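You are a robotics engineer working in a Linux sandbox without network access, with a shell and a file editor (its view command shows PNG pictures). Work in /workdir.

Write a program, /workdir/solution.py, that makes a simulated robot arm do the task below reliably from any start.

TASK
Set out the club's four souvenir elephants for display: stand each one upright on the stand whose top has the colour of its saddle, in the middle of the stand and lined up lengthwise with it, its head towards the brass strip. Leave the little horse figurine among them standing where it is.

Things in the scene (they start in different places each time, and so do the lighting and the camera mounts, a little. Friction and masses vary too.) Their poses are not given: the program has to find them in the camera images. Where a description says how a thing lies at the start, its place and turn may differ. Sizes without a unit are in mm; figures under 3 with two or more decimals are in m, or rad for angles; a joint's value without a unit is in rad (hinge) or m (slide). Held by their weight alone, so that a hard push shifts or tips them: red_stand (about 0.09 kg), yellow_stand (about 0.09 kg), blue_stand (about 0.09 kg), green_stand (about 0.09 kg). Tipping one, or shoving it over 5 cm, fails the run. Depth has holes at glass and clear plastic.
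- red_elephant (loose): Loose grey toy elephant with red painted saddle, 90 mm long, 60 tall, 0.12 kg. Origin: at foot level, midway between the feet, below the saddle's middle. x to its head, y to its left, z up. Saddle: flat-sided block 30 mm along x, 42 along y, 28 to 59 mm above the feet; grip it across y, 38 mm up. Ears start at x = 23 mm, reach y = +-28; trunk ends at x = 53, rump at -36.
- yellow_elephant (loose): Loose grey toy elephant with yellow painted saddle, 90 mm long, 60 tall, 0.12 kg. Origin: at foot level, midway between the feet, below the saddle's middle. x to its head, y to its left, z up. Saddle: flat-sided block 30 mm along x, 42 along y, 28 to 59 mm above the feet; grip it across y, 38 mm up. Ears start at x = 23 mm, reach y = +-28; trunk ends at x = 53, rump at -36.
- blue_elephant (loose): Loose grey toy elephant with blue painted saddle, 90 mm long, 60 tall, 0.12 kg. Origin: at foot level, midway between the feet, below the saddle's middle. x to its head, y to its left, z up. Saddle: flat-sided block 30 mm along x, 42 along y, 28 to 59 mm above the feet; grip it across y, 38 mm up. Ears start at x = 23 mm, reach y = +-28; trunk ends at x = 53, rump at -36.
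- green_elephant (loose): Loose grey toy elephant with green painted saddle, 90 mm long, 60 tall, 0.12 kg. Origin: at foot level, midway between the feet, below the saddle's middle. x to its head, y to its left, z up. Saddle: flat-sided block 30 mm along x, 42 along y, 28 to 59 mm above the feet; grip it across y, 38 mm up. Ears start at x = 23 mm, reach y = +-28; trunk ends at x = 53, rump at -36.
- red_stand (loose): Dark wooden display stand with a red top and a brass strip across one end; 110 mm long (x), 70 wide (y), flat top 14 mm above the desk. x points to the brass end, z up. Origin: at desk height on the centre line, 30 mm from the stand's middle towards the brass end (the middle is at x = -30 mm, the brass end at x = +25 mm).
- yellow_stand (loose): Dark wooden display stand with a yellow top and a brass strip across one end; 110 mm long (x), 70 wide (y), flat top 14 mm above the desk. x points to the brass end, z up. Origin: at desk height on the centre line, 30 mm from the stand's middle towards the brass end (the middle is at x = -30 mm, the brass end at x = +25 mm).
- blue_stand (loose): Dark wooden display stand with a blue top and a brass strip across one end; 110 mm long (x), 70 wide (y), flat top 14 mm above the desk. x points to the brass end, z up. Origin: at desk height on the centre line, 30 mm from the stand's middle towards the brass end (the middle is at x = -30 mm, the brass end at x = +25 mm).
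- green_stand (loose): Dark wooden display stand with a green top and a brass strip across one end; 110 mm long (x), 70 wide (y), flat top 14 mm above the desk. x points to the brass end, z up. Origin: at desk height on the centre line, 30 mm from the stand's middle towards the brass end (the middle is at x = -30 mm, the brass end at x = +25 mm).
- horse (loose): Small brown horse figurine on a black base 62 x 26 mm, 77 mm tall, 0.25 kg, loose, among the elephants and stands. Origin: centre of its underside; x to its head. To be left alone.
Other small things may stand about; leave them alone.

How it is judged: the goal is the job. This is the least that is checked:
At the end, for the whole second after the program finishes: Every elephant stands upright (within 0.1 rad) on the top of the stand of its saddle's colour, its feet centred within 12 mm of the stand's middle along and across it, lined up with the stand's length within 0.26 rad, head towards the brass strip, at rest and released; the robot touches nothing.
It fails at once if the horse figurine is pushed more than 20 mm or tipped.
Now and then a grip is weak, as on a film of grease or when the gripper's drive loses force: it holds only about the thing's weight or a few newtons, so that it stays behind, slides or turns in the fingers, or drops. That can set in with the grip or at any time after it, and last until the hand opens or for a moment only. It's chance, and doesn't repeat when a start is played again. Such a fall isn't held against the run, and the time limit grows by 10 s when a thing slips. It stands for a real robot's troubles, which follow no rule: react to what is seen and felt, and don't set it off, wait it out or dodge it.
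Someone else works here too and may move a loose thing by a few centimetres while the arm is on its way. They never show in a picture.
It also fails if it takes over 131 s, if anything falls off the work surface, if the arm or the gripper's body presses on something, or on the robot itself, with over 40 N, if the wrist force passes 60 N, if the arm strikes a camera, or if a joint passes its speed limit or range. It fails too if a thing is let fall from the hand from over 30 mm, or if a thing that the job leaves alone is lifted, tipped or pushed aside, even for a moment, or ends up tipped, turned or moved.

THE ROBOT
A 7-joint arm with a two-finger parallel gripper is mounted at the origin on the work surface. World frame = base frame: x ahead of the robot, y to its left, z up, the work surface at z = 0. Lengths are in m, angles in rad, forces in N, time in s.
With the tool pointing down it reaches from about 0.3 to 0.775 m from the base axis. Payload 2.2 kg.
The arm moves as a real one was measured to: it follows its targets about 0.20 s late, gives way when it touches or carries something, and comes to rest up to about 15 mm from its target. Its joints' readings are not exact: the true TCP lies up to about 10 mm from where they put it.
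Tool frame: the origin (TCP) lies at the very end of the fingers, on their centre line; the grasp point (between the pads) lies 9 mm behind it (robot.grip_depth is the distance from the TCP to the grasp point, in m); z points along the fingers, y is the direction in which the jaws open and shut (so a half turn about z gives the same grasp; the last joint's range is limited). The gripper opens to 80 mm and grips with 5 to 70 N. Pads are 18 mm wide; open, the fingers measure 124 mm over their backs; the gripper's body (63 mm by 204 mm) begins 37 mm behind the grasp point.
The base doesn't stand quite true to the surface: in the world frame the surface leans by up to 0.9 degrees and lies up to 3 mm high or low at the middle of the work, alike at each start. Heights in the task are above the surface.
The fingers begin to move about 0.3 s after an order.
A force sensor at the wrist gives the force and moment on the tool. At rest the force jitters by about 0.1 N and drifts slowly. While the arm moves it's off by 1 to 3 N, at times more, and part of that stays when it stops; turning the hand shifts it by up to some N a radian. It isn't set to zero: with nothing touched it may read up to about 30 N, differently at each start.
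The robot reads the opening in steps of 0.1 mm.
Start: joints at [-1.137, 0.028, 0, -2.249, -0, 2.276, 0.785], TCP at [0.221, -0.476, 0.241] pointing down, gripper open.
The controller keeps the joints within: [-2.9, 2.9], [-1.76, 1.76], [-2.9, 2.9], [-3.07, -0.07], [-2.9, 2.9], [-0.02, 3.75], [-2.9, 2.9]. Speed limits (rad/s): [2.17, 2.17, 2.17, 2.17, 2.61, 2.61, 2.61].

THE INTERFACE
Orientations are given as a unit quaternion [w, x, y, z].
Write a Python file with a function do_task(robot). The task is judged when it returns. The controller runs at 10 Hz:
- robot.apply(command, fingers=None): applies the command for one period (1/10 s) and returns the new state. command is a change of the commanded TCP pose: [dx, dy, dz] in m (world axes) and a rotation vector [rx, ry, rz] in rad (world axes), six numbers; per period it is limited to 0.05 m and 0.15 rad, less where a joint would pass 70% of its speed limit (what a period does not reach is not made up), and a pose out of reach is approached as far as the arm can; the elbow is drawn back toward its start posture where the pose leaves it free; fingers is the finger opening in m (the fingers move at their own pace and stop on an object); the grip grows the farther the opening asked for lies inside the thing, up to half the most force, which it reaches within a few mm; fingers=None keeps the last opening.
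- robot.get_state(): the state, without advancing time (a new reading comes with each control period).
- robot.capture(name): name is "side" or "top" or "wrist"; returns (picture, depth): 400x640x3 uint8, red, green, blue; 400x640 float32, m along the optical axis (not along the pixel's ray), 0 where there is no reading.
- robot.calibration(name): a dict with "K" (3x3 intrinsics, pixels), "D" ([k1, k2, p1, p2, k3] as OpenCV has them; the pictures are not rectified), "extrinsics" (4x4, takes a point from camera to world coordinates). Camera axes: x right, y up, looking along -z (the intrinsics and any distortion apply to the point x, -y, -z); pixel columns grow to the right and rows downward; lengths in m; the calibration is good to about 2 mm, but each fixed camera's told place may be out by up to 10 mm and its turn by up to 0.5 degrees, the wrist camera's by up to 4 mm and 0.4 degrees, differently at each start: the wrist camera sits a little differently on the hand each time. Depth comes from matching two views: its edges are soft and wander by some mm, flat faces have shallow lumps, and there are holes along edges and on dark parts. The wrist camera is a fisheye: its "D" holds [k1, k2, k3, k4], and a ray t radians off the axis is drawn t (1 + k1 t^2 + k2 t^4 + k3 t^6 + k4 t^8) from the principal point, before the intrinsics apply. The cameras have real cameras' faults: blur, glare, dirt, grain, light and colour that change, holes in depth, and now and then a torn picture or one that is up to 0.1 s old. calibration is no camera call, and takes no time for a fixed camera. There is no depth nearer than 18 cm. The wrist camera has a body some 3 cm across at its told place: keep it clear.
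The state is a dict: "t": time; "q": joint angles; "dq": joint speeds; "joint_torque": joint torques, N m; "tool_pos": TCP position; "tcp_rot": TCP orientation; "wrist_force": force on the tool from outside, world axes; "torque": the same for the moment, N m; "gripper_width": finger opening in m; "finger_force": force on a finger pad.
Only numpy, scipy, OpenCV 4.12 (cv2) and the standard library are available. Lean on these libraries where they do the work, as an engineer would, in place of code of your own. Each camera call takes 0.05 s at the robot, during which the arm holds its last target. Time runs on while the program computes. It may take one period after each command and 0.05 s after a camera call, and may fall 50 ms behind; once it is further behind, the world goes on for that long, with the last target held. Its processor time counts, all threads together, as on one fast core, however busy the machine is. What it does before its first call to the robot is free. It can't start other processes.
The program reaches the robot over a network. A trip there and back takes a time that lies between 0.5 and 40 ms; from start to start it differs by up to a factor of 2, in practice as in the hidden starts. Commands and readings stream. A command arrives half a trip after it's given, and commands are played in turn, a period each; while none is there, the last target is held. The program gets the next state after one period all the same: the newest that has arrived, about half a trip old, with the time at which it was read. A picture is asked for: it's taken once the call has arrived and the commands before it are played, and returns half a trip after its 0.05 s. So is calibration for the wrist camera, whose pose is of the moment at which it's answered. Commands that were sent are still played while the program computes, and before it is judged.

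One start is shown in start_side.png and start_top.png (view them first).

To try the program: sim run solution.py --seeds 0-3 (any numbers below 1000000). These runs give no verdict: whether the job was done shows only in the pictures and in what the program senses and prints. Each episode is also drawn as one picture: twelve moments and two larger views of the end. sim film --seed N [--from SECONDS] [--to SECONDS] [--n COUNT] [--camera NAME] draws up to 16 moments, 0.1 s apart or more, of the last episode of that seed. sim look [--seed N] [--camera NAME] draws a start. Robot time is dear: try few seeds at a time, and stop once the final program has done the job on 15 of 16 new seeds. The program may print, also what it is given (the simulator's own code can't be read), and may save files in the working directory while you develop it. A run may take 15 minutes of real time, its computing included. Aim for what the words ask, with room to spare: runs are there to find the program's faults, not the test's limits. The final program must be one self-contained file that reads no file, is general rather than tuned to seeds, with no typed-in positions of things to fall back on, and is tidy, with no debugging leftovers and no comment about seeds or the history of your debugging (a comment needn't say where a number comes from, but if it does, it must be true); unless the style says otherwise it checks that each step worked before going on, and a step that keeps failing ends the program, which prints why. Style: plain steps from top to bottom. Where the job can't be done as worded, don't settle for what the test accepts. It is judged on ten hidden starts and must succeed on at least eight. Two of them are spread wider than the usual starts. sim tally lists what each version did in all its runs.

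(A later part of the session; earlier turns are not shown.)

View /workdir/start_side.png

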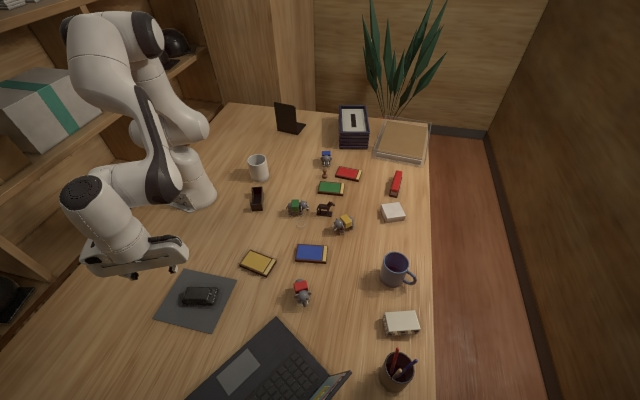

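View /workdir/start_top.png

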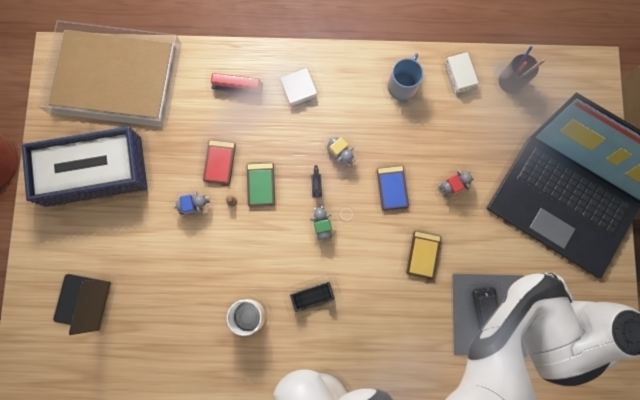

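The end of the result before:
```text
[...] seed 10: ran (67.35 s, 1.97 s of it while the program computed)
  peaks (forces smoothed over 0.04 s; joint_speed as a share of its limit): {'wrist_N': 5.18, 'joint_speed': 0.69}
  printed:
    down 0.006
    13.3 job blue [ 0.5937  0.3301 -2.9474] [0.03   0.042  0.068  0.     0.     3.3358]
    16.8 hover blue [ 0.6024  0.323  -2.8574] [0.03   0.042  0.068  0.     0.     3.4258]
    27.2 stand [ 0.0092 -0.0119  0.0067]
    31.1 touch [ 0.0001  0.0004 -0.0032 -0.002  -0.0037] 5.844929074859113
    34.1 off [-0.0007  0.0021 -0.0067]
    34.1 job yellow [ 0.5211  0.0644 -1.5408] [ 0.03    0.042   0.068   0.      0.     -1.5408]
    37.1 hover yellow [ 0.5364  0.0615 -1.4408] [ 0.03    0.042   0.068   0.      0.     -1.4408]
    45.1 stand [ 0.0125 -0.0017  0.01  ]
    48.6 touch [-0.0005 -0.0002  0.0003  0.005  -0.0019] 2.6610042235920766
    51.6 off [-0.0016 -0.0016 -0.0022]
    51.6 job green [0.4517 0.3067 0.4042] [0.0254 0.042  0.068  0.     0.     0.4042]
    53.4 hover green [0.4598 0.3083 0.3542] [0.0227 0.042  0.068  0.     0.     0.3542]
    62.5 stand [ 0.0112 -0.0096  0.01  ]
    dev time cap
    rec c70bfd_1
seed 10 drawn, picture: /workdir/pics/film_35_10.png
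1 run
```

```bash
cd /workdir; sed -i "s/for _ in range(3): s=arm.robot.apply/for _ in range(6): s=arm.robot.apply/; s/-f<1.2 and down<.035/-f<3 and down<.032/" topple.py
cat >> topple.py <<'E'
_su=stand_up; _so=set_out; UP=[]
def stand_up(*a):
    UP.append(1); return _su(*a)
def set_out(arm,colour,xy,yaw,*a):
    if UP: LOG('after righting',inspect(arm,colour,xy,yaw)[1])
    raise Cap()
E
. mk.sh; mk yellow -1 72; sim run exp.py --seeds 7 | cut -c1-200 ; mk yellow 1 72; sim run exp.py --seeds 10 | cut -c1-200
```

```text
seed 7: ran (52.33 s, 1.22 s of it while the program computed)
  peaks (forces smoothed over 0.04 s; joint_speed as a share of its limit): {'wrist_N': 5.06, 'joint_speed': 0.7}
  printed:
    down 0.024000000000000007
    14.8 job yellow [0.5265 0.0092 2.5433] [ 0.03    0.042   0.068   0.      3.1416 -0.5983]
    18.6 fallen Thing(pose=array([0.5319, 0.0078, 2.5333]), level=0.0, contrast=0.6511369, side=1) 0.03734157 [0]
    18.6 free [0.51 0.03] 1.9624777960769375
    23.9 legs 0.05767 [-0.0003 -0.0017  0.001   0.0026  0.0056] [-0.0028  0.5025  0.0396 -2.2232 -0.0693  2.727  -0.0844]
    29.2 touch [-0.0004  0.0006  0.0015  0.0018 -0.0028] 7.709375238077493
    29.9 down [ 0.0329  0.4523  0.0221 -2.3321 -0.0252  2.7886 -1.1026]
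    32.7 fallen Thing(pose=array([ 0.5089,  0.0117, -2.7574]), level=0.0, contrast=0.59435445, side=1) 0.037400078 [-0.68, 0]
    32.7 free [0.51 0.03] 1.9549555921538757
    38.7 legs 0.057378 [ 0.0005  0.0007  0.0008  0.0045 -0.0012] [-0.3332  0.5817  0.2291 -2.1033  0.5969  2.2242 -1.7668]
    45.7 touch [ 0.0003 -0.0006 -0.0064  0.0084  0.0078] 2.3228864478735174
    46.4 down [ 0.4192  0.5765 -0.2383 -2.2402 -1.2495  2.5583  0.2104]
    50.8 after righting Thing(pose=array([ 0.5158,  0.0087, -2.8174]), level=0.0, contrast=0.60346806, side=0)
    dev time cap
    rec 729a07_2
seed 7 drawn, picture: /workdir/pics/film_36_7.png
1 run
seed 10: ran (16.64 s, 0.78 s of it while the program computed)
  peaks (forces smoothed over 0.04 s; joint_speed as a share of its limit): {'wrist_N': 2.63, 'joint_speed': 0.73}
  printed:
    down 0.032000000000000015
    14.7 job blue [ 0.5929  0.3303 -2.8874] [0.03   0.042  0.068  0.     0.     3.3958]
    dev time cap
    rec c70bfd_2
seed 10 drawn, picture: /workdir/pics/film_37_10.png
1 run
```

```bash
cd /workdir; python3 t4.py c70bfd_2:14.7 729a07_2:14.8 729a07_2:50.8
```

View /workdir/m.png

```text
c70bfd_2 ('V', 2, 'top', 14.6583)
    E blue [ 0.593  0.33  -2.887] 0.058 0.099 0.44001985 0 [0.099, 0.172, 0.186]
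    E yellow [ 0.541  0.072 -1.631] 0.059 0.107 0.40910113 0 [0.107, 0.184, 0.176]
    E red [ 0.522 -0.067 -0.838] 0.057 0.108 0.44987485 0 [0.108, 0.184, 0.179]
    E green [0.453 0.307 0.434] 0.058 0.118 0.36544383 0 [0.118, 0.191, 0.196]
    E red [0.767 0.217 1.077] 0.044 0.253 0.33017004 1 [0.253, 0.261]
    E blue [ 0.582 -0.007  0.344] 0.046 0.279 0.046536386 -1 [0.287, 0.279]
    E red [0.261 0.534 0.   ] 0.14 1 0.052425325 0 []
    E yellow [ 0.195  0.225 -0.598] 0.054 0.278 0.0036635995 0 [0.278, 0.329, 0.348]
    E blue [ 0.803 -0.146  1.317] 0.065 0.233 0.2418096 0 [0.233, 0.308, 0.313]
    E green [0.514 0.466 0.   ] 0.085 1 0.016351178 0 []
    E red [0.219 0.54  0.   ] 0.098 1 0.0026524737 0 []
    S yellow [0.565 0.179 0.23 ] 0.75 [1.22  0.782] 0.30921793
    S red [ 0.628 -0.161  0.2  ] 0.69 [1.152 0.565] 0.39272988
    S blue [ 0.381 -0.325  0.05 ] 0.7 [1.748 0.877] 0.61691165
    S green [ 0.527 -0.273 -0.127] 0.71 [1.405 0.841] 0.4184565
    S blue [ 0.381 -0.325  0.043] 0.69 [1.781 0.865] 0.61826754
    S yellow [0.565 0.179 0.236] 0.74 [1.216 0.774] 0.29439384
    S red [ 0.628 -0.161  0.2  ] 0.69 [1.138 0.568] 0.37853336
    S green [ 0.527 -0.274 -0.126] 0.71 [1.383 0.843] 0.42499173
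729a07_2 ('V', 2, 'top', 14.8333)
    E red [ 0.697  0.148 -2.453] 0.057 0.106 0.38570172 0 [0.106, 0.181, 0.182]
    E blue [ 0.557 -0.369  2.169] 0.059 0.11 0.494507 0 [0.11, 0.174, 0.179]
    E green [ 0.7   -0.185  2.453] 0.056 0.103 0.3979153 0 [0.103, 0.184, 0.188]
    E yellow [0.527 0.009 2.543] 0.045 0.134 0.4671797 1 [0.134, 0.198]
    E red [ 0.632 -0.054  2.379] 0.047 0.272 0.038772732 1 [0.272, 0.275]
    E blue [ 0.778 -0.175  1.257] 0.068 0.244 0.24950825 0 [0.244, 0.335, 0.33]
    E blue [0.258 0.527 0.   ] 0.14 1 0.030791909 0 []
    E blue [0.528 0.473 1.945] 0.059 0.341 0.052091673 0 [0.341, 0.433, 0.434]
    E blue [ 0.547 -0.357 -0.314] 0.047 0.274 0.43648326 -1 [0.322, 0.274]
    E yellow [ 0.657 -0.156  0.   ] 0.018 1 0.04060475 0 []
    E yellow [0.215 0.536 0.   ] 0.141 1 0.0011333227 0 []
    S yellow [ 0.498 -0.133 -0.223] 0.7 [1.211 0.801] 0.28612477
    S red [0.366 0.193 0.25 ] 0.71 [1.271 0.587] 0.4216879
    S yellow [ 0.498 -0.134 -0.216] 0.7 [1.216 0.791] 0.2928964
    S blue [ 0.419 -0.256  0.206] 0.67 [2.074 1.03 ] 0.70087785
    S green [ 0.485  0.39  -0.12 ] 0.71 [1.723 0.95 ] 0.41353384
    S red [0.366 0.193 0.25 ] 0.72 [1.28  0.588] 0.42222208
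    S blue [ 0.419 -0.256  0.21 ] 0.66 [2.085 1.023] 0.69238436
    S green [ 0.485  0.39  -0.123] 0.71 [1.716 0.936] 0.4448391
729a07_2 ('V', 5, 'wrist', 50.7917)
    E yellow [ 0.516  0.008 -2.827] 0.059 0.059 0.60346806 0 [0.059, 0.164, 0.165]
    E yellow [0.502 0.002 0.284] 0.057 0.105 0.27546793 0 [0.105, 0.175, 0.197]
    E yellow [ 0.619 -0.052 -0.434] 0.052 0.203 0.046246633 0 [0.203, 0.283, 0.282]
    E red [ 0.703  0.145 -2.573] 0.059 0.092 0.3823532 0 [0.092, 0.187, 0.173]
```

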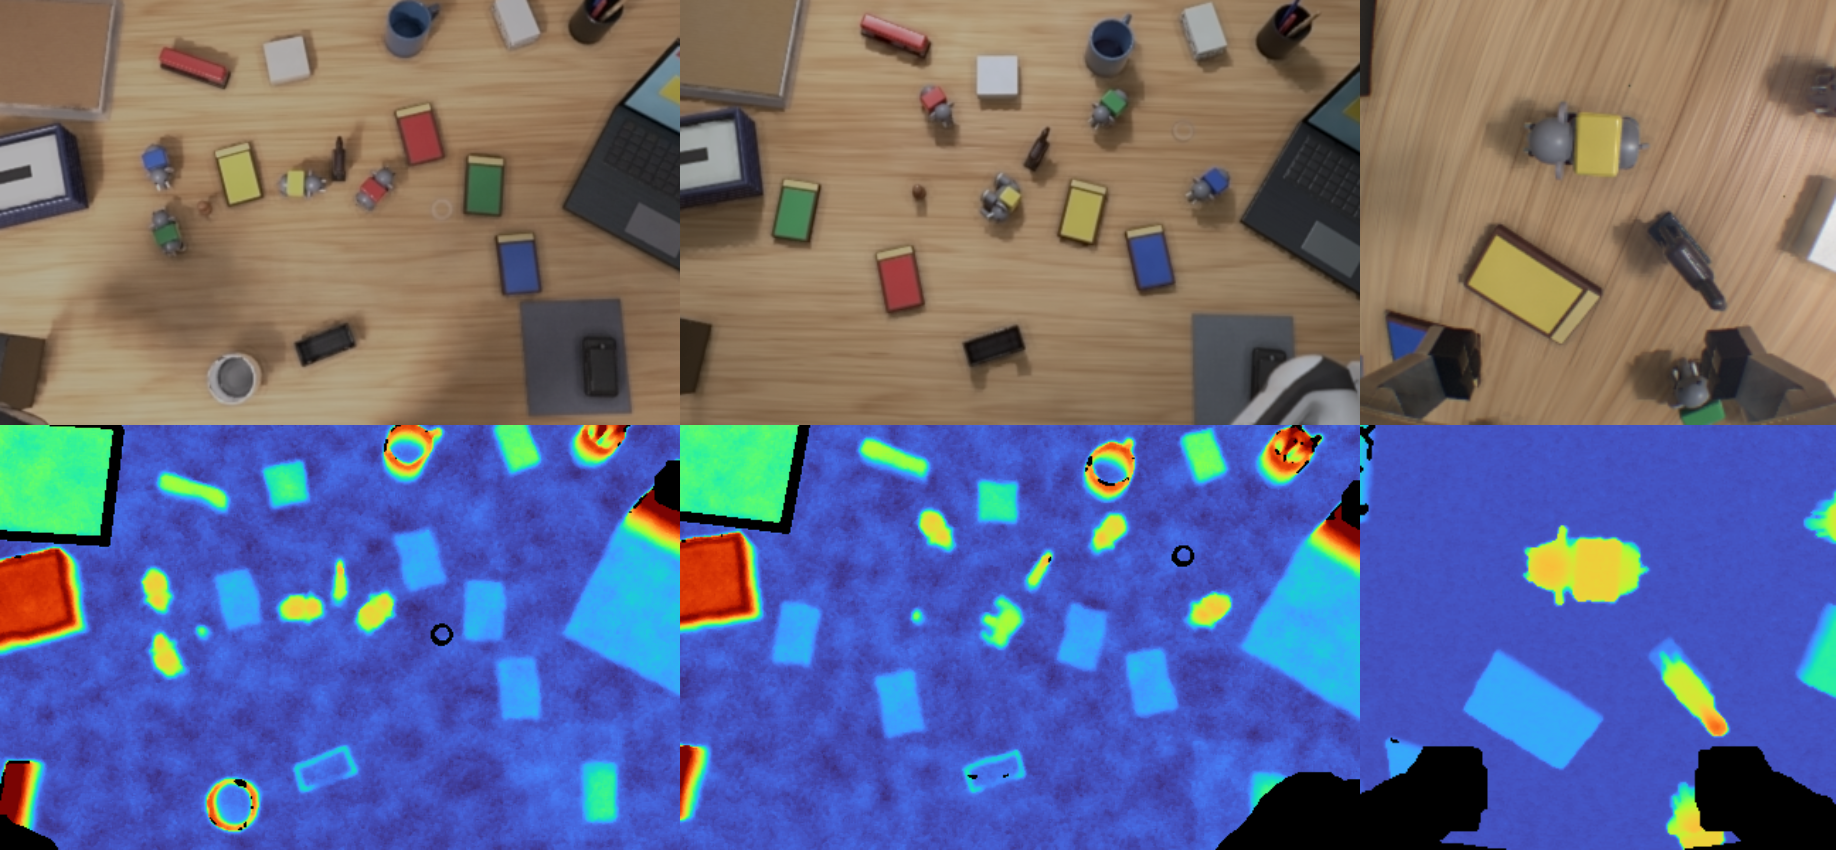

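```bash
cd /workdir; cat > solution.py <<'E'
"""Stand each souvenir elephant on the stand of its saddle's colour.

The top camera surveys the desk while the arm is out of the way. The wrist camera then measures
each elephant and stand from close by, just before the hand gets there, and checks the result.
Things are found by their shape in depth, named by their colour and located by their outlines.

Lengths are in m, angles in rad. A thing's pose is (x, y, yaw); heights are above the desk.
"""
from collections import Counter, namedtuple

import cv2
import numpy as np
from scipy import ndimage
from scipy.spatial.transform import Rotation

cv2.setNumThreads(1)

# The things
COLOURS = ("red", "yellow", "blue", "green")
SADDLE_TOP = 0.059
SADDLE_WIDTH = 0.042
FLANK_TOP = 0.044                   # height of the saddle's side when an elephant has fallen over
LEG_SPAN = 0.058                    # over a front and a hind leg
STAND_TOP = 0.014
WOOD = np.array([1.22, 1.0, 0.77])  # the desk's red, green and blue in neutral light

# The robot
GRIP_DEPTH = 0.009                  # from the TCP back to the grasp point
CAMERA_AHEAD = 0.075                # from the grasp point out to the wrist camera
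WRIST_RANGE = 2.72                  # the part of the last joint's range that is planned with
LINKS = [(0, 0.333, 0), (0, 0, -np.pi / 2), (0, 0.316, np.pi / 2), (0.0825, 0, np.pi / 2),
         (-0.0825, 0.384, -np.pi / 2), (0, 0, np.pi / 2), (0.088, 0, np.pi / 2)]  # modified DH: a, d, twist
SLACK = np.array([0.004, 0.007, 0.004, 0.005, 0, 0.015, 0.012])  # how far to lead each joint against friction
LEVERS = np.array([1, 1, 1, 0.1, 0.1])                           # weigh a hand pose's angles against its place

# The work
LOOKING = 0.21                      # grasp point's height at which the wrist camera has depth on an elephant
HOVERING = 0.09                     # grasp point's height with the fingertips just above an elephant
CLEAR = 0.125                       # grasp point's height at which the empty hand clears the things about
LIFT = 0.112                        # height at which an elephant's feet are carried
RELEASE = 0.058                     # opening that lets go of a saddle
WIDE = 0.073                        # opening that goes round two legs
SWING = 0.68                        # the hand's lean before and after standing up a fallen elephant
FIRM = 20.0                         # least finger force of a sound grip, N
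ROUNDS = 6                          # surveys before giving up
TRIES = 4                           # visits to an elephant after one survey

# Maps of a thing's surroundings, seen from above
CELL = 0.0015
MAP_CELLS = 160

View = namedtuple("View", "picture calibration desk points")
Shape = namedtuple("Shape", "points heights top saddle hide")
# level: the height of what it rests on; side: 0 if upright, else the sign of y towards its back
Thing = namedtuple("Thing", "pose level side clarity")
# flip: 0 with the wrist camera over the head, pi with it over the rump
Grip = namedtuple("Grip", "clearance height opening lean flip yaw")
Job = namedtuple("Job", "colour elephant grip stand around_stand")


class StepFailed(Exception):
    """A step did not work. The hand opens and the elephant is looked for again."""


# ---------------------------------------------------------------- geometry

def wrap(angle):
    return (angle + np.pi) % (2 * np.pi) - np.pi


def turn(yaw):
    return np.array([[np.cos(yaw), -np.sin(yaw)], [np.sin(yaw), np.cos(yaw)]])


def distance(a, b):
    return np.linalg.norm(a[:2] - b[:2])


def grid(*axes):
    """All combinations of the values on the axes, one to a row."""
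    return np.stack(np.meshgrid(*axes, indexing="ij"), -1).reshape(-1, len(axes))


def desk_z(desk, xy):
    return xy @ desk[:2] + desk[2]


def in_work_area(points):
    radius = np.hypot(points[..., 0], points[..., 1])
    return (radius > 0.27) & (radius < 0.81) & (points[..., 0] > 0.15)


# ---------------------------------------------------------------- pictures

def pixel_rays(calibration):
    """Every pixel's ray in camera axes, of unit depth; NaN far off the axis."""
    pixels = grid(np.arange(400.0), np.arange(640.0))[:, None, ::-1].copy()
    model = cv2.fisheye if len(calibration["D"]) == 4 else cv2
    xy = model.undistortPoints(pixels, calibration["K"], calibration["D"]).reshape(400, 640, 2)
    xy[np.linalg.norm(xy, axis=2) > 1.6] = np.nan
    return np.dstack([xy[..., 0], -xy[..., 1], -np.ones((400, 640))]).astype(np.float32)


def project(calibration, points):
    """The pixels at which world points are drawn."""
    pose, K, D = calibration["extrinsics"], calibration["K"], calibration["D"]
    local = (points - pose[:3, 3]) @ pose[:3, :3] * [1, -1, -1]
    if len(D) == 4:
        return cv2.fisheye.distortPoints((local[:, :2] / local[:, 2:])[:, None], K, D)[:, 0]
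    return cv2.projectPoints(local, np.zeros(3), np.zeros(3), K, D)[0][:, 0]


def fit_desk(points):
    """The desk's plane, z = a x + b y + c."""
    points = points[in_work_area(points) & (np.abs(points[..., 2]) < 0.035)]
    terms = np.c_[points[:, :2], np.ones(len(points))]
    desk = np.array([0, 0, np.median(points[:, 2])])
    for band in (0.010, 0.006, 0.004, 0.003, 0.003):
        near = np.abs(points[:, 2] - terms @ desk) < band
        desk = np.linalg.lstsq(terms[near], points[near, 2], rcond=None)[0]
    return desk


def balance(picture):
    """Scale the colours so that the desk, which fills most of the picture, looks as in neutral light."""
    wood = np.median(picture[100:260:4, 160:480:4].reshape(-1, 3), axis=0)
    return picture.astype(np.float32) * (WOOD / np.maximum(wood, 1)).astype(np.float32)


def look(arm, name, desk=None, frames=1):
    """A picture with the x, y and height of each pixel. Too near for depth, the desk's plane must be given."""
    shots = [arm.robot.capture(name) for _ in range(frames)]
    calibration = arm.robot.calibration(name)
    picture, depth = shots[0] if frames == 1 else (np.median(stack, axis=0) for stack in zip(*shots))
    depth = cv2.medianBlur(depth.astype(np.float32), 3)
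    pose = calibration["extrinsics"].astype(np.float32)
    points = (arm.rays[name] * np.where(depth > 0, depth, np.nan)[..., None]) @ pose[:3, :3].T + pose[:3, 3]
    if desk is None:
        desk = fit_desk(points[::4, ::4])
    points[..., 2] -= desk_z(desk, points[..., :2])
    # Leave out the arm and large holes, with the stray depth along their outlines.
    blank = cv2.erode((~(points[..., 2] < 0.14)).astype(np.uint8), np.ones((11, 11), np.uint8))
    points[cv2.dilate(blank, np.ones((17, 17), np.uint8)) > 0] = np.nan
    return View(balance(picture), calibration, desk, points)


def tints(picture):
    """For each colour, how strongly every pixel shows it: about 0 for grey, 0.3 for the paint."""
    red, green, blue = cv2.split(np.log(picture + 0.3))
    warm, sunny = red - green, (red + green) / 2 - blue
    return {"red": warm - 0.4 * np.abs(sunny), "yellow": sunny - 1.5 * np.abs(warm - 0.04),
            "blue": -sunny, "green": np.minimum(sunny, 0) - warm}


def any_tint(picture):
    return np.maximum.reduce(list(tints(picture).values()))


def points_near(view, centre, reach):
    points = view.points.reshape(-1, 3)
    return points[(np.abs(points[:, 0] - centre[0]) < reach) & (np.abs(points[:, 1] - centre[1]) < reach)]


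def picture_map(view, centre, height):
    """The picture as seen from straight above, true for what lies at the given height."""
    steps = (np.arange(0, MAP_CELLS, 4) + 1.5 - MAP_CELLS / 2) * CELL
    xy = centre + grid(steps, steps)
    pixels = project(view.calibration, np.c_[xy, desk_z(view.desk, xy) + height])
    pixels = cv2.resize(pixels.reshape(len(steps), len(steps), 2).astype(np.float32), (MAP_CELLS, MAP_CELLS))
    return cv2.remap(view.picture, pixels, None, cv2.INTER_LINEAR, borderMode=cv2.BORDER_REPLICATE)


def height_map(view, centre):
    """The height in each map cell. Small gaps take the nearest reading, hidden ground the lowest one about."""
    points = points_near(view, centre, (MAP_CELLS / 2 - 1) * CELL)
    cells = np.rint((points[:, :2] - centre) / CELL + MAP_CELLS / 2).astype(int)
    heights = np.full((MAP_CELLS, MAP_CELLS), -1, np.float32)
    np.maximum.at(heights, tuple(cells.T), points[:, 2])
    gap, nearest = ndimage.distance_transform_edt(heights == -1, return_indices=True)
    heights = cv2.medianBlur(heights[tuple(nearest)], 3)
    return np.where(gap > 1.5, ndimage.minimum_filter(heights, 9), heights)


def sample(image, poses, template):
    """A map's values under a template's points, a row for each pose (taken from the map's centre)."""
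    poses, (x, y) = np.atleast_2d(poses).astype(np.float32), template.astype(np.float32).T
    cos, sin = np.cos(poses[:, 2:]), np.sin(poses[:, 2:])
    rows = (poses[:, :1] + cos * x - sin * y) / CELL + MAP_CELLS / 2
    columns = (poses[:, 1:2] + sin * x + cos * y) / CELL + MAP_CELLS / 2
    return cv2.remap(image, columns, rows, cv2.INTER_LINEAR, borderMode=cv2.BORDER_REPLICATE)


def edge_steps(image, poses, middle, half_length, half_width, gap):
    """A map's mean fall across a rectangle's front, back, left and right edge, for each pose."""
    spread = np.linspace(-0.85, 0.85, 11)

    def outline(out):
        ends = grid([half_length + out, -half_length - out], spread * half_width)
        sides = grid([half_width + out, -half_width - out], spread * half_length)[:, ::-1]
        return np.vstack([ends, sides]) + [middle, 0]

    fall = sample(image, poses, outline(-gap)) - sample(image, poses, outline(gap))
    return fall.reshape(-1, 4, len(spread)).mean(axis=2)


def best_pose(score, start, shift, swing, shifts=7, swings=7):
    """The best-scoring pose on a grid about the start."""
    steps = np.linspace(-shift, shift, shifts)
    poses = start + grid(steps, steps, np.linspace(-swing, swing, swings))
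    return poses[np.argmax(score(poses))]


def raised_spots(view, low, high, size, near):
    """The places of the most compact, colourful patches between two heights, anywhere or near a place."""
    x, y, heights = cv2.split(view.points)
    between = (heights > low) & (heights < high) & in_work_area(view.points)
    span = int(size * view.calibration["K"][0, 0] / view.calibration["extrinsics"][2, 3]) | 1
    strength = cv2.blur(between * (0.7 + np.clip(any_tint(view.picture), 0, 0.3)), (span, span))
    strength -= 0.7 * cv2.blur((heights > low).astype(np.float32), (4 * span + 1, 4 * span + 1))
    if near is not None:
        strength -= 3 * np.hypot(x - near[0], y - near[1])
    strength = np.where(between, strength, 0).astype(np.float32)
    spots = []
    while len(spots) < (14 if near is None else 4) and strength.max() > 0.1:
        row, column = np.unravel_index(strength.argmax(), strength.shape)
        spots.append(view.points[row, column, :2].astype(float))
        cv2.circle(strength, (int(column), int(row)), int(1.5 * span), 0, -1)
    return spots


def name_colour(picture, pose, painted, plain):
    """The colour by which a template's painted points differ most from its plain ones, and by how much."""
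    contrast = {colour: np.median(sample(tint, pose, painted)) - np.median(sample(tint, pose, plain))
                for colour, tint in tints(picture).items()}
    return max(contrast.items(), key=lambda item: item[1])


def clearest(fits):
    """The clearest thing of each colour, one to a place."""
    things = {}
    for colour, thing in sorted(filter(None, fits), key=lambda fit: -fit[1].clarity):
        if all(distance(thing.pose, other.pose) > 0.04 for other in things.values()):
            things.setdefault(colour, thing)
    return things


# ---------------------------------------------------------------- finding elephants

def dome(x, y, centre, radii):
    """The height of an ellipsoid's top over each point, 0 beside it."""
    inside = 1 - ((x - centre[0]) / radii[0]) ** 2 - ((y - centre[1]) / radii[1]) ** 2
    return np.where(inside > 0, centre[2] + radii[2] * np.sqrt(np.abs(inside)), 0)


def upright_shape():
    """A standing elephant, drawn in mm."""
    x, y = grid(np.arange(-48, 61, 4), np.arange(-32, 33, 4)).T
    heights = np.max([59 * ((np.abs(x) < 15) & (np.abs(y) < 21)),     # saddle
                      dome(x, y, (-2, 0, 36), (34, 22, 19)),          # body
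                      dome(x, y, (33, 0, 43), (17, 17, 17)),          # head
                      dome(x, y, (26, 0, 43), (4, 28, 12)),           # ears
                      dome(x, y, (48, 0, 30), (6, 7, 8))], axis=0)    # trunk
    saddle, hide = grid([-8, 0, 8], [-12, 0, 12]), grid([-24, 28, 34, 40], [-6, 0, 6])
    return Shape(np.c_[x, y] / 1000, heights / 1000, SADDLE_TOP, saddle / 1000, hide / 1000)


def fallen_shape(side):
    """An elephant on its side, drawn in mm about a point 30 mm from its soles."""
    x, y = grid(np.arange(-44, 61, 4), np.arange(-36, 37, 4)).T
    flank = np.max([21 * ((np.abs(x) < 15) & (y > -2) & (y < 29)),                       # saddle
                    dome(x, y, (-2, 6, 0), (34, 19, 20)),                                # body
                    dome(x, y, (33, 14, 0), (16, 16, 17)),                               # head
                    dome(x, y, (26, 14, 16), (4, 12, 12)),                               # ear
                    dome(np.abs(x), 0, (20, 0, 12), (9, 1, 9)) * (np.abs(y + 15) < 15),  # legs
                    dome(x, y, (47, -6, 0), (6, 13, 6))], axis=0)                        # trunk
    heights = np.where(flank > 0, flank + 23 + 0.15 * x, 0)  # the lower ear props the head up
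    saddle, hide = grid([-8, 0, 8], [6, 14, 22]), np.vstack([grid([-20, 20], [-18, -10]), grid([34, 40], [14])])
    scale = np.array([1, side]) / 1000
    return Shape(np.c_[x, y] * scale, heights / 1000, FLANK_TOP, saddle * scale, hide * scale)


SHAPES = {0: upright_shape(), 1: fallen_shape(1), -1: fallen_shape(-1)}


def fit_shape(shape, heights, paint):
    """The pose at which a shape fits maps of height and paint best, and its misfit as a share of its height."""
    def misfit(poses):
        return np.abs(sample(heights, poses, shape.points) - shape.heights.astype(np.float32)).mean(axis=1)

    def score(poses):
        contrast = sample(paint, poses, shape.saddle).mean(axis=1) - sample(paint, poses, shape.hide).mean(axis=1)
        return 0.01 * contrast - misfit(poses)

    pose = best_pose(score, np.zeros(3), 0.024, np.pi, 9, 21)
    pose = best_pose(score, pose, 0.004, 0.18, 5, 7)
    pose = best_pose(lambda poses: -misfit(poses), pose, 0.002, 0.06, 5, 5)
    return pose, misfit(pose)[0] / shape.top


def fit_elephant(view, centre):
    """The colour and pose of the elephant at a spot, upright or fallen, or None if there is none."""
    heights = height_map(view, centre)
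    top = np.percentile(sample(heights, np.zeros(3), SHAPES[0].saddle), 70)
    picture = picture_map(view, centre, top - 0.008)
    fits = []
    for side, shape in SHAPES.items():
        level = STAND_TOP if top > shape.top + STAND_TOP / 2 else 0.0
        if abs(top - level - shape.top) < 0.011:
            pose, misfit = fit_shape(shape, np.clip(heights - level, 0, 0.065), any_tint(picture))
            fits.append((misfit, side, level, pose))
    if not fits:
        return None
    misfit, side, level, pose = min(fits)
    colour, contrast = name_colour(picture, pose, SHAPES[side].saddle, SHAPES[side].hide)
    if misfit > 0.18 or contrast < 0.03:
        return None
    return colour, Thing(pose + [*centre, 0], level, side, contrast / misfit)


def find_elephants(view, near=None):
    return clearest(fit_elephant(view, spot) for spot in raised_spots(view, 0.036, 0.083, 0.033, near))


def fit_saddle(view, colour, guess, top, shift, half_width=SADDLE_WIDTH / 2):
    """Refine a saddle's pose on the outline of its upper face; also that outline's contrast."""
    paint = tints(picture_map(view, guess[:2], top - 0.002))[colour]
    # An end that faces the camera shows its painted face too, so its edge counts for little.
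    camera = view.calibration["extrinsics"][:3, 3]
    ahead = ((camera[:2] - guess[:2]) @ turn(guess[2]))[0] / camera[2]
    weights = np.array([0.2 if ahead > 0.15 else 1, 0.2 if ahead < -0.15 else 1, 1, 1])

    def outline(poses, gap=0.002):
        return edge_steps(paint, poses, 0, 0.015, half_width, gap) @ weights / weights.sum()

    pose = best_pose(lambda poses: outline(poses, 0.004), np.array([0, 0, guess[2]]), shift, 0.2, 11, 5)
    pose = best_pose(outline, pose, 0.003, 0.09)
    pose = best_pose(outline, pose, 0.001, 0.03)
    return pose + [*guess[:2], 0], outline(pose, 0.005)[0]


# ---------------------------------------------------------------- finding stands

SLAB = grid(np.arange(-0.060, 0.061, 0.008), np.arange(-0.044, 0.045, 0.008))  # points on and about a stand
ON_SLAB = (np.abs(SLAB) < [0.055, 0.035]).all(axis=1)
PANEL = grid([-0.046, -0.038, -0.030, 0.032], [-0.024, 0.024])                 # its colour, beside an elephant


def fit_stand(view, centre):
    """The colour of the stand at a spot and the pose of its middle, or None if there is none."""
    raised = np.clip(height_map(view, centre) / STAND_TOP, 0, 1)

    def relief(poses):
        values = sample(raised, poses, SLAB)
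        return values[:, ON_SLAB].mean(axis=1) - values[:, ~ON_SLAB].mean(axis=1)

    rough = best_pose(relief, np.zeros(3), 0.042, np.pi / 2, 13, 17)
    rough = best_pose(relief, rough, 0.006, 0.12)
    if relief(rough)[0] < 0.53:
        return None
    picture = picture_map(view, centre, STAND_TOP)
    colour, contrast = name_colour(picture, rough, PANEL, SLAB[~ON_SLAB])
    light = np.log(picture.max(axis=2) + 0.12)
    paint = tints(picture)[colour] + 0.5 * light

    def markings(poses, gap=0.002):
        """The coloured panel and the brass strip stand out from the dark wood about them."""
        return (edge_steps(paint, poses, -0.007, 0.045, 0.030, gap).sum(axis=1)
                + edge_steps(light, poses, 0.048, 0.006, 0.033, gap).mean(axis=1))

    ways = [best_pose(lambda poses: markings(poses, 0.004), rough + [0, 0, flip], 0.006, 0.15, 5)
            for flip in (0, np.pi)]
    ways = np.array([best_pose(markings, pose, 0.003, 0.06) for pose in ways])
    pose = best_pose(markings, ways[markings(ways).argmax()], 0.001, 0.02)
    clarity = markings(pose)[0]
    if contrast < 0.02 or clarity < 0.12:
        return None
    return colour, Thing(np.r_[centre + pose[:2], wrap(pose[2])], 0.0, 0, clarity)


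def find_stands(view, near=None):
    return clearest(fit_stand(view, spot) for spot in raised_spots(view, 0.008, 0.021, 0.04, near))


def misplacement(elephant, stand):
    """How far an elephant is from its place, along and across the stand and in heading."""
    if elephant is None or stand is None or elephant.side or not elephant.level:
        return np.full(3, np.inf)
    along, across = (elephant.pose[:2] - stand.pose[:2]) @ turn(stand.pose[2])
    return np.abs([along, across, wrap(elephant.pose[2] - stand.pose[2])])


# ---------------------------------------------------------------- moving the arm
# A hand pose is (x, y, z, yaw, lean), with x, y and z the grasp point's. The wrist camera is on
# the side that yaw points to, and a positive lean tips the hand that way, about the jaws' axis.

def above(xy, desk, height, yaw, lean):
    return np.r_[xy[:2], desk_z(desk, xy[:2]) + height, yaw, lean]


def orientation(pose):
    return Rotation.from_euler("xyz", [np.pi, pose[4], pose[3]])


def tcp(pose):
    return pose[:3] + orientation(pose).apply([0, 0, GRIP_DEPTH])


def wrist_angle(xy, yaw):
    """About where the last joint stands for a hand yaw at a place."""
    return np.pi / 4 + np.arctan2(xy[1], xy[0]) - yaw


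def nearest_yaw(xy, yaw):
    """The hand yaw within the last joint's range that comes closest to the wanted one."""
    return wrist_angle(xy, 0) - np.clip(wrap(wrist_angle(xy, yaw)), -WRIST_RANGE, WRIST_RANGE)


def can_lean(xy, yaw, lean):
    """Whether the arm has the reach and the wrist's range for a lean."""
    wrist = np.linalg.norm(xy[:2] + turn(yaw) @ [0.22 * np.sin(lean), 0])
    return lean == 0 or (0.27 < wrist < 0.77 and abs(wrist_angle(xy, yaw)) + abs(lean) < WRIST_RANGE + 0.1)


def jacobian(state):
    """How the TCP moves and turns with each joint."""
    frame, columns = np.eye(4), []
    for (a, d, twist), angle in zip(LINKS, state["q"]):
        link = np.eye(4)
        link[:3, :3] = Rotation.from_euler("XZ", [twist, angle]).as_matrix()
        link[:3, 3] = a, -d * np.sin(twist), d * np.cos(twist)
        frame = frame @ link
        columns.append(np.r_[np.cross(frame[:3, 2], state["tool_pos"] - frame[:3, 3]), frame[:3, 2]])
    return np.transpose(columns)


class Arm:
    """Leads the hand through poses, making up for the joints' friction."""

    def __init__(self, robot):
        self.robot = robot
        self.rays = {name: pixel_rays(robot.calibration(name)) for name in ("top", "wrist")}
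        self.state = robot.get_state()
        self.targets = [self.pose_near(0)] * 4
        self.directions = np.zeros(7)  # which way each joint has last been moving, -1 to 1
        self.lead = np.zeros(6)
        self.side_bias = 0.0           # how far to the left the wrist camera sees what is between the pads

    @property
    def target(self):
        return self.targets[-1].copy()

    @property
    def pose(self):
        return self.pose_near(self.target[3])

    @property
    def rotation(self):
        return Rotation.from_quat(self.state["tcp_rot"], scalar_first=True)

    def pose_near(self, yaw):
        """The measured pose, its yaw within half a turn of the given one."""
        _, lean, heading = self.rotation.as_euler("xyz")
        point = self.state["tool_pos"] - self.rotation.apply([0, 0, GRIP_DEPTH])
        return np.r_[point, yaw + wrap(heading - yaw), lean]

    def step(self, target, fingers=None, correct=True):
        """One period towards the target. Each joint is led by its slack, and a PI loop removes the rest."""
        last = self.target
        command = np.r_[tcp(target) - tcp(last), (orientation(target) * orientation(last).inv()).as_rotvec()]
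        if correct:
            due = np.array([0.2, 0.25, 0.35, 0.2]) @ self.targets  # the path, as the arm lags behind it
            error = np.r_[tcp(due) - self.state["tool_pos"], (orientation(due) * self.rotation.inv()).as_rotvec()]
            pace = np.abs((last - self.targets[0]) * LEVERS).max()
            error = np.clip(error, -0.02, 0.02) / (1 + (pace / 0.014) ** 2)
            joints = jacobian(self.state)
            self.directions = np.clip(self.directions + np.linalg.pinv(joints) @ command / 0.007, -1, 1)
            lead = joints @ (self.directions * SLACK) + 0.55 * error
            command += lead - self.lead + 0.15 * error
            self.lead = lead
        self.targets = self.targets[1:] + [np.array(target, float)]
        self.state = self.robot.apply(command, fingers)

    def path(self, goal, speed):
        """Poses that swing smoothly about the base to the goal, keeping the last joint off its limits."""
        start, end = (np.r_[np.hypot(x, y), np.arctan2(y, x), rest] for x, y, *rest in (self.target, goal))
        end[3] = wrist_angle(goal, 0) - np.clip(wrist_angle(goal, goal[3]), -WRIST_RANGE - 0.06, WRIST_RANGE + 0.06)
        out, swing, rise, spin, tip = end - start
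        length = np.linalg.norm([out, swing * max(start[0], end[0]), rise])
        seconds = max(length / speed, abs(spin) / 1.35, abs(spin - swing) / 1.6, abs(tip) / 0.65)
        pace = np.convolve(np.ones(int(seconds * 10) + 1), np.hanning(8)[1:-1])
        polar = start + np.outer(np.cumsum(pace) / pace.sum(), end - start)
        return np.c_[polar[:, 0] * np.cos(polar[:, 1]), polar[:, 0] * np.sin(polar[:, 1]), polar[:, 2:]]

    def move(self, goal, speed, fingers=None):
        for target in self.path(goal, speed):
            self.step(target, fingers)

    def rise(self, z):
        if self.target[2] < z - 0.001:
            self.move(np.r_[self.target[:2], z, self.target[3:]], 0.2)

    def settle(self, tolerance=0.02):
        """Wait until the hand is still and near its target."""
        for _ in range(10):
            before = self.pose
            self.step(self.target)
            still = np.abs((self.pose - before) * LEVERS).max() < 0.0013
            if still and np.linalg.norm((self.pose - self.target) * LEVERS) < tolerance:
                break

    def fingers(self, opening):
        """Give the fingers an order and wait until they have come to rest."""
        for period in range(20):
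            before = self.state["gripper_width"]
            self.step(self.target, opening, correct=False)
            if period >= 5 and abs(self.state["gripper_width"] - before) < 0.001:
                break


# ---------------------------------------------------------------- finding room for the hand

def obstacles(view, pose, elephant):
    """The tops of what stands about a pose, in that pose's axes, apart from the elephant."""
    points = points_near(view, pose, 0.16)
    points = points[points[:, 2] > 0.022]
    x, y = ((points[:, :2] - elephant.pose[:2]) @ turn(elephant.pose[2])).T
    points = points[(x < -0.048) | (x > 0.064) | (np.abs(y) > 0.036) | (points[:, 2] > elephant.level + 0.07)]
    points = points[np.argsort(-points[:, 2])]
    points = points[np.unique(np.rint(points[:, :2] / 0.003) @ [1, 1000], return_index=True)[1]]
    rounded_off = np.clip(0.080 - points[:, 2], 0, 0.008)  # depth shortens thin tops, such as the horse's head
    return np.c_[(points[:, :2] - pose[:2]) @ turn(pose[2]), points[:, 2] + rounded_off]


def clearance(points, height, opening, lean, flip=0):
    """The room, up to 30 mm, between the points and the hand as its grasp point comes down to that height."""
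    points = points[(np.abs(points[:, 1]) < 0.13) & (points[:, 2] > height - 0.04)]
    if len(points) < 2:
        return 0.03
    # The hand's outline is a set of bars along the jaws' axis: x, height over the grasp point, half length.
    fingers = [(x, z, opening / 2 + back) for x in (-0.006, 0.006)
               for z, back in ((-0.009, 0.011), (0.001, 0.016), (0.012, 0.022))]
    underside = [(x, 0.037, 0.102) for x in np.linspace(-0.028, 0.028, 7)]
    sides = [(x, z, 0.102) for x in (-0.028, 0.028) for z in (0.06, 0.085)]
    camera = [(CAMERA_AHEAD + x, 0.067, 0.02) for x in (-0.015, 0, 0.015)]
    wrist = [(x, z, 0.05) for x in (-0.046, 0.046) for z in (0.11, 0.13, 0.15)]
    bars = np.array(fingers + underside + sides + camera + wrist)
    bar_x, bar_z = (bars[:, :2] @ turn(lean) * [np.cos(flip), 1]).T
    x, y, z = points.T[:, :, None]
    gaps = np.array([np.abs(x - bar_x) - 0.004, np.abs(y) - bars[:, 2], height + bar_z - z])
    distances = np.linalg.norm(np.maximum(gaps, 0), axis=0) + np.minimum(gaps.max(axis=0), 0)
    return min(np.sort(distances.min(axis=1))[1], 0.03)  # a lone point may be noise


def choose_grip(view, elephant, stand, around_stand, present_yaw):
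    """The grip with the most room at elephant and stand; with room to spare, the low, wide and upright one."""
    around_elephant = obstacles(view, elephant.pose, elephant)
    grips = []
    for lean, flip in grid([0, 0.17, -0.17, 0.34, -0.34], [0, np.pi]):
        if lean and min(grips)[1].clearance > 0.012:
            break
        yaw, last_yaw = (nearest_yaw(thing.pose, thing.pose[2] + flip) for thing in (elephant, stand))
        if (abs(wrap(yaw - elephant.pose[2] - flip)) > 0.03
                or not (can_lean(elephant.pose, yaw, lean) and can_lean(stand.pose, last_yaw, lean))):
            continue
        askew = abs(wrap(last_yaw - stand.pose[2] - flip)) > 0.08  # a second grip then has to line it up
        effort = 3 * abs(lean) + 3 * askew + 0.2 * (abs(yaw - present_yaw) + abs(last_yaw - yaw))
        for height in (0.042, 0.046, 0.050, 0.054, 0.058):
            at_stand = clearance(around_stand, STAND_TOP + height, RELEASE, lean, flip)
            for opening in (0.056, 0.062, 0.068):
                room = min(at_stand, clearance(around_elephant, elephant.level + height, opening, lean, flip))
                risk = 10 * np.exp(-room / 0.005) + ((height - 0.042) / 0.013) ** 2 + ((0.068 - opening) / 0.014) ** 2
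                grips.append((risk + effort, Grip(room, height, opening, lean, flip, yaw)))
    return min(grips)[1]


def free_place(survey, elephant, hand, leans):
    """The bare place nearest the hand, and a yaw there, with room for the hand at each of the leans."""
    places = grid(np.arange(0.30, 0.66, 0.03), np.arange(-0.42, 0.43, 0.03))
    places = places[np.abs(np.linalg.norm(places, axis=1) - 0.52) < 0.12]
    for xy in sorted(places, key=lambda place: distance(place, hand)):
        ground = points_near(survey, xy, 0.065)
        ground = ground[np.linalg.norm(ground[:, :2] - elephant.pose[:2], axis=1) > 0.06]
        if len(ground) < 500 or (ground[:, 2] > 0.008).sum() > 10:
            continue
        points = obstacles(survey, np.r_[xy, 0], elephant)
        for yaw in hand[3] + np.array(sorted(np.arange(-2.5, 2.6, 0.5), key=abs)):
            turned = np.c_[points[:, :2] @ turn(yaw), points[:, 2]]
            if all(can_lean(xy, yaw, lean) and clearance(turned, 0.018, WIDE, lean) > 0.015 for lean in leans):
                return xy, yaw
    raise StepFailed("there is no free place to stand it up")


# ---------------------------------------------------------------- the steps

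def park(arm, side):
    """Swing the arm to one side, out of the top camera's sight of the work."""
    x, y, _, yaw, _ = arm.target
    bearing = np.copysign(1.25, side)
    arm.rise(CLEAR + 0.03)
    arm.move(np.r_[turn(bearing) @ [0.48, 0], 0.26, yaw + bearing - np.arctan2(y, x), 0], 0.5)
    arm.step(arm.target)


def inspect(arm, colour, xy, yaw):
    """Measure an elephant with the wrist camera nearly straight above it, following it if it has moved."""
    for _ in range(2):
        arm.rise(CLEAR)
        arm.move(np.r_[xy - turn(yaw) @ [0.05, 0], LOOKING, yaw, 0], 0.5)
        arm.settle()
        view = look(arm, "wrist")
        elephant = find_elephants(view, xy).get(colour)
        if elephant is not None:
            if distance(elephant.pose, xy) < 0.045:
                break
            xy = elephant.pose[:2]
    if elephant is None:
        return view, None
    saddle = np.r_[turn(elephant.pose[2]) @ [0, elephant.side * 0.0135], 0]
    top, half_width = SHAPES[elephant.side].top, 0.0155 if elephant.side else SADDLE_WIDTH / 2
    pose, _ = fit_saddle(view, colour, elephant.pose + saddle, elephant.level + top, 0.006, half_width)
    return view, elephant._replace(pose=pose - saddle)


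def grasp(arm, goal, width, speed):
    """Lower the open fingers, stopping if the hand meets anything, and close them on something that wide."""
    unloaded = arm.state["wrist_force"]
    for target in arm.path(goal, speed):
        arm.step(target)
        if np.linalg.norm(arm.state["wrist_force"] - unloaded) > 5:
            raise StepFailed("the hand met something on the way down")
    arm.settle(0.003)
    arm.fingers(0.0)
    if abs(arm.state["gripper_width"] - width) > 0.004:
        raise StepFailed("the fingers did not close on it as planned")


def carry(arm, goal, speed):
    for target in arm.path(goal, speed):
        arm.step(target)
        if arm.state["gripper_width"] < 0.012:
            raise StepFailed("it slipped out of the fingers")


def set_down(arm, goal, margin, overrun, opening):
    """Lower the elephant, slowly from a margin above the goal, until it is felt to touch, and let go."""
    carry(arm, goal + [0, 0, margin, 0, 0], 0.14)
    arm.settle(0.004)
    unloaded = arm.state["wrist_force"][2]
    while (arm.state["wrist_force"][2] - unloaded < 2.0
           and arm.pose[2] > goal[2] - overrun and arm.target[2] > goal[2] - 0.02):
        arm.step(arm.target - [0, 0, 0.002, 0, 0])
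    arm.step(np.r_[arm.target[:2], arm.pose[2] - 0.002, arm.target[3:]], opening, correct=False)
    arm.fingers(opening)


def grip_saddle(arm, colour, elephant, grip, desk):
    """Look once more from just above the elephant, and grip it. Returns where it stood."""
    beside = turn(grip.yaw) @ [0, -arm.side_bias]
    tight = grip.clearance < 0.012
    arm.move(above(elephant.pose[:2] + beside, desk, elephant.level + HOVERING, grip.yaw, grip.lean),
             0.18, grip.opening)
    arm.settle(0.003 if tight else 0.02)
    pose, contrast = fit_saddle(look(arm, "wrist", desk), colour, elephant.pose, elephant.level + SADDLE_TOP, 0.010)
    if distance(pose, elephant.pose) > 0.008 or contrast < 0.05:
        raise StepFailed("it is no longer where it was measured")
    yaw = grip.yaw + (pose[2] - elephant.pose[2]) / 2
    goal = above(pose[:2] + beside, desk, elephant.level + grip.height, yaw, grip.lean)
    grasp(arm, goal, SADDLE_WIDTH, 0.04 if tight else 0.08)
    return pose


def has_slid(arm, colour, gripped, saddle, top):
    """Whether the saddle shows elsewhere than when it was gripped, in two wrist pictures running."""
    for _ in range(2):
        now = gripped._replace(picture=balance(arm.robot.capture("wrist")[0]))
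        pose, contrast = fit_saddle(now, colour, saddle, top, 0.010)
        if distance(pose, saddle) < 0.005 and contrast > 0.04:
            return False
    return True


def look_at_stand(arm, colour, stand, flip):
    """Measure the stand past the held elephant; again from higher up if it is not where it was."""
    z, _, lean = arm.target[2:]
    for extra in (0.009, 0.06):
        yaw = nearest_yaw(stand.pose, stand.pose[2] - flip)
        lookout = stand.pose[:2] - turn(yaw) @ [CAMERA_AHEAD - 0.005 + 0.12 * max(-lean, 0), 0]
        carry(arm, np.r_[lookout, z + extra + 0.17 * max(lean, 0), yaw, lean], 0.3)
        arm.settle()
        view = look(arm, "wrist")
        seen = find_stands(view, stand.pose).get(colour)
        if seen is not None and distance(seen.pose, stand.pose) < 0.03:
            break
        stand = seen or stand
    return seen, view.desk


def move_elephant(arm, colour, elephant, grip, stand, desk):
    """Take an upright elephant to the middle of its stand."""
    # Grip it. Closing centres and aligns the saddle between the pads; note how it sits there.
    stood = grip_saddle(arm, colour, elephant, grip, desk)
    start, hand, top = arm.target, arm.pose, elephant.level + SADDLE_TOP
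    ahead = ((stood[:2] - hand[:2]) @ turn(hand[3]))[0]
    height = hand[2] - desk_z(desk, stood[:2]) - elephant.level
    gripped = look(arm, "wrist", desk)
    expected = np.r_[hand[:2] + turn(hand[3]) @ [ahead, arm.side_bias], hand[3] + grip.flip]
    saddle, _ = fit_saddle(gripped, colour, expected, top, 0.010)
    arm.side_bias = np.clip(((saddle[:2] - hand[:2]) @ turn(hand[3]))[1], -0.005, 0.005)

    # Lift it, and put it back if the grip is not sound.
    lifted = above(start, desk, LIFT + height, start[3], grip.lean)
    for target in arm.path(lifted, 0.15):
        arm.step(target)
        if arm.state["finger_force"] < FIRM:
            break
    if arm.state["finger_force"] < FIRM or has_slid(arm, colour, gripped, saddle, top):
        set_down(arm, start, min(0.03, arm.target[2] - start[2]), 0.001, grip.opening)
        raise StepFailed("the grip was weak, so it was put back")

    # Find the stand.
    stand, desk = look_at_stand(arm, colour, stand, grip.flip)
    if stand is None:
        carry(arm, lifted, 0.3)
        set_down(arm, start, 0.03, 0.001, grip.opening)
        raise StepFailed("the wrist camera does not see its stand, so it was put back")

    # Set it down; if it has slid, its feet may touch early.
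    yaw = nearest_yaw(stand.pose, stand.pose[2] - grip.flip)
    xy = stand.pose[:2] - turn(yaw) @ [ahead, arm.side_bias]
    carry(arm, above(xy, desk, LIFT + height, yaw, grip.lean), 0.2)
    margin = 0.03 if has_slid(arm, colour, gripped, saddle, top) else 0.008
    set_down(arm, above(xy, desk, STAND_TOP + height, yaw, grip.lean), margin, 0.006, RELEASE)


def stand_up(arm, colour, surveyed, survey):
    """Grip a fallen elephant across its upper legs and swing it onto its feet in a free place.

    Where the hand has no room to lean over it, it is first moved as it lies. Returns where it then is.
    """
    xy = surveyed.pose[:2]
    yaw = wrist_angle(xy, 0) - wrap(2 * wrist_angle(xy, surveyed.pose[2] + np.pi / 2)) / 2
    for _ in range(2):
        # Measure the legs, and see how far the hand can lean towards the elephant's back.
        view, elephant = inspect(arm, colour, xy, yaw)
        if elephant is None or not elephant.side:
            break
        back = elephant.pose[2] + elephant.side * np.pi / 2
        yaw += wrap(2 * (back - yaw)) / 2
        swing = np.copysign(SWING, np.cos(back - yaw))
        legs = np.r_[elephant.pose[:2] - turn(back) @ [0.020, 0] - turn(yaw) @ [0, arm.side_bias], yaw]
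        tops = sample(height_map(view, legs[:2]), [0, 0, yaw], grid([-0.005, 0, 0.005], [-0.02, 0.02]))
        height = tops.reshape(3, 2).max(axis=0).mean() - 0.005
        around = obstacles(view, legs, elephant)
        lean = next((lean for lean in (swing, 0)
                     if can_lean(legs, yaw, lean) and clearance(around, height, WIDE, lean) > 0.004), None)
        if lean is None:
            raise StepFailed("it has fallen where there is no room for the hand")
        grip = above(legs, view.desk, height, yaw, lean)
        xy, last_yaw = free_place(survey, surveyed, grip, [-swing] if lean else [swing, -swing])

        # Grip the legs, and set it down with the hand leaning the other way.
        arm.move(np.r_[grip[:2], CLEAR, yaw, lean], 0.2, WIDE)
        arm.move(grip + [0, 0, 0.035, 0, 0], 0.15)
        arm.settle(0.003)
        grasp(arm, grip, LEG_SPAN, 0.08)
        carry(arm, above(grip, view.desk, LIFT + 0.045, yaw, lean), 0.15)
        carry(arm, np.r_[xy, arm.target[2], last_yaw, -lean], 0.25)
        goal = above(xy, view.desk, 0.016 if lean else height - elephant.level, last_yaw, -lean)
        set_down(arm, goal, 0.012, 0.007, WIDE)
        arm.move(arm.target - np.r_[orientation(arm.target).apply([0, 0, 0.05]), 0, 0], 0.12)
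        xy, yaw = xy + turn(last_yaw) @ [np.copysign(0.02, swing), 0], last_yaw
        if lean:
            break
    return xy


def set_out(arm, job, survey):
    """Work on one elephant until the wrist camera sees it standing in its place."""
    colour, xy, yaw = job.colour, job.elephant.pose[:2], job.grip.yaw
    if job.elephant.side:
        print(f"{colour} elephant: it has fallen over; standing it up")
        xy = stand_up(arm, colour, job.elephant, survey)
        yaw = arm.target[3]
    for moves_left in reversed(range(TRIES)):
        view, elephant = inspect(arm, colour, xy, yaw)
        if elephant is None or elephant.side:
            raise StepFailed("the wrist camera does not see it standing")
        off = misplacement(elephant, find_stands(view, xy).get(colour) if elephant.level else None)
        if (off < [0.008, 0.008, 0.15]).all():
            print(f"{colour} elephant: in place at {arm.state['t']:.0f} s, off by {off[0] * 1000:.1f} mm along, "
                  f"{off[1] * 1000:.1f} mm across, {off[2]:.2f} rad")
            return
        if not moves_left:
            raise StepFailed(f"it is not in place after {TRIES - 1} tries")
        grip = choose_grip(view, elephant, job.stand, job.around_stand, yaw)
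        if grip.clearance < -0.002:
            raise StepFailed("there is no room for the hand")
        if abs(grip.yaw - yaw) > 0.3:
            arm.move(np.r_[elephant.pose[:2], LOOKING, grip.yaw, 0], 0.5)
        try:
            move_elephant(arm, colour, elephant, grip, job.stand, view.desk)
        except StepFailed as failure:
            print(f"{colour} elephant: {failure}")
            arm.fingers(grip.opening)
        xy, yaw = arm.target[:2], arm.target[3]


def do_task(robot):
    arm = Arm(robot)
    elephants, stands, done, failures, reasons = {}, {}, set(), Counter(), {}
    for _ in range(ROUNDS):
        # Survey the desk. An elephant that is not seen in its place gets a visit, even if it was done.
        last_check = len(done) == len(COLOURS)
        survey = look(arm, "top", frames=3)
        seen_elephants, seen_stands = find_elephants(survey), find_stands(survey)
        elephants.update(seen_elephants)
        stands.update(seen_stands)
        done = {colour for colour in done
                if (misplacement(seen_elephants.get(colour), seen_stands.get(colour)) < [0.013, 0.013, 0.3]).all()}
        known = elephants.keys() & stands.keys()

        # A fallen elephant goes first, then those with the most room, which makes room for the others.
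        jobs = []
        for colour in sorted(known - done):
            elephant, stand = elephants[colour], stands[colour]
            around_stand = obstacles(survey, stand.pose, elephant)
            grip = choose_grip(survey, elephant, stand, around_stand, 0)
            jobs.append(Job(colour, elephant, grip, stand, around_stand))
        jobs.sort(key=lambda job: (not job.elephant.side, failures[job.colour], -job.grip.clearance))

        # Set them out. After a failure the desk may have changed, so it is surveyed anew.
        for job in jobs:
            try:
                set_out(arm, job, survey)
            except StepFailed as failure:
                print(f"{job.colour} elephant: {failure}")
                failures[job.colour] += 1
                reasons[job.colour] = failure
                arm.fingers(max(arm.state["gripper_width"], RELEASE))
                break
            done.add(job.colour)
            elephants[job.colour] = job.stand._replace(level=STAND_TOP)
        if last_check and len(done) == len(COLOURS):
            print("All four elephants stand on their stands.")
            return

        # The arm starts on the right, so what has not been seen may lie hidden there.
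        park(arm, arm.target[1] if len(known) == len(COLOURS) else 1)

    for colour in sorted(set(COLOURS) - done):
        print(f"Stopped with the {colour} elephant not set out: {reasons.get(colour, 'it or its stand was not found')}")
E
cat > wrap2.py <<'E'

# ---- development only
np.set_printoptions(precision=3,suppress=True,linewidth=200,legacy='1.25')
_cg=choose_grip
def choose_grip(view,*a):
    g=_cg(view,*a)
    if len(view.calibration['D'])==4: print('   grip',a[0].pose,np.array(g))
    return g
_st=Arm.step; Q=[]
def st(self,*a,**k): _st(self,*a,**k); Q.append(np.r_[self.state['q'],wrist_angle(self.pose,self.pose[3])])
Arm.step=st
_do=do_task
def do_task(robot):
    _do(robot); q=np.array(Q); print('q min',q.min(0),'max',q.max(0),'q7 est err',abs(q[:,6]-q[:,7]).max())
E
cat > stress.py <<'E'

# stands appear 35 mm off in the survey; the wrist's range is cut so that a second grip is needed
_fs=find_stands; N=[0]
def find_stands(view,near=None):
    r=_fs(view,near)
    if near is None and not N[0]:
        N[0]=1
        r={c:t._replace(pose=t.pose+[.038*np.cos(i*1.57),.038*np.sin(i*1.57),0]) for i,(c,t) in enumerate(r.items())}
    return r
WRIST_RANGE=1.9
E
awk 'length>120' solution.py; python3 -m pyflakes solution.py 2>&1 | head; cat solution.py stress.py wrap2.py > exp.py; sim run exp.py --seeds 6 | cut -c1-200
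```

```text
seed 6: ran (117.67 s, 2.85 s of it while the program computed)
  peaks (forces smoothed over 0.04 s; joint_speed as a share of its limit): {'wrist_N': 8.03, 'joint_speed': 0.54}
  printed:
       grip [ 0.477  0.303 -1.397] [0.026 0.042 0.068 0.    3.142 1.745]
       grip [ 0.623 -0.314 -0.912] [ 0.03   0.042  0.068  0.     0.    -0.912]
    green elephant: in place at 39 s, off by 2.4 mm along, 1.1 mm across, 0.02 rad
       grip [ 0.624  0.315 -1.661] [0.025 0.042 0.068 0.    3.142 1.481]
       grip [ 0.626 -0.008 -0.458] [ 0.025  0.042  0.068  0.     0.    -0.458]
    blue elephant: in place at 73 s, off by 0.1 mm along, 0.9 mm across, 0.00 rad
       grip [ 0.562 -0.153 -1.441] [0.021 0.046 0.068 0.    3.142 1.701]
    yellow elephant: in place at 94 s, off by 2.1 mm along, 3.0 mm across, 0.08 rad
       grip [ 0.486 -0.036  0.848] [0.021 0.042 0.068 0.    0.    0.848]
    red elephant: in place at 114 s, off by 4.8 mm along, 1.6 mm across, 0.04 rad
    All four elephants stand on their stands.
    q min [-1.137 -0.11  -0.288 -2.543 -0.15   1.942 -1.955 -1.967] max [ 0.894  0.83   0.575 -1.14   0.192  2.814  1.927  1.947] q7 est err 0.11703438646901465
seed 6 drawn, picture: /workdir/pics/film_38_6.png
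1 run
```

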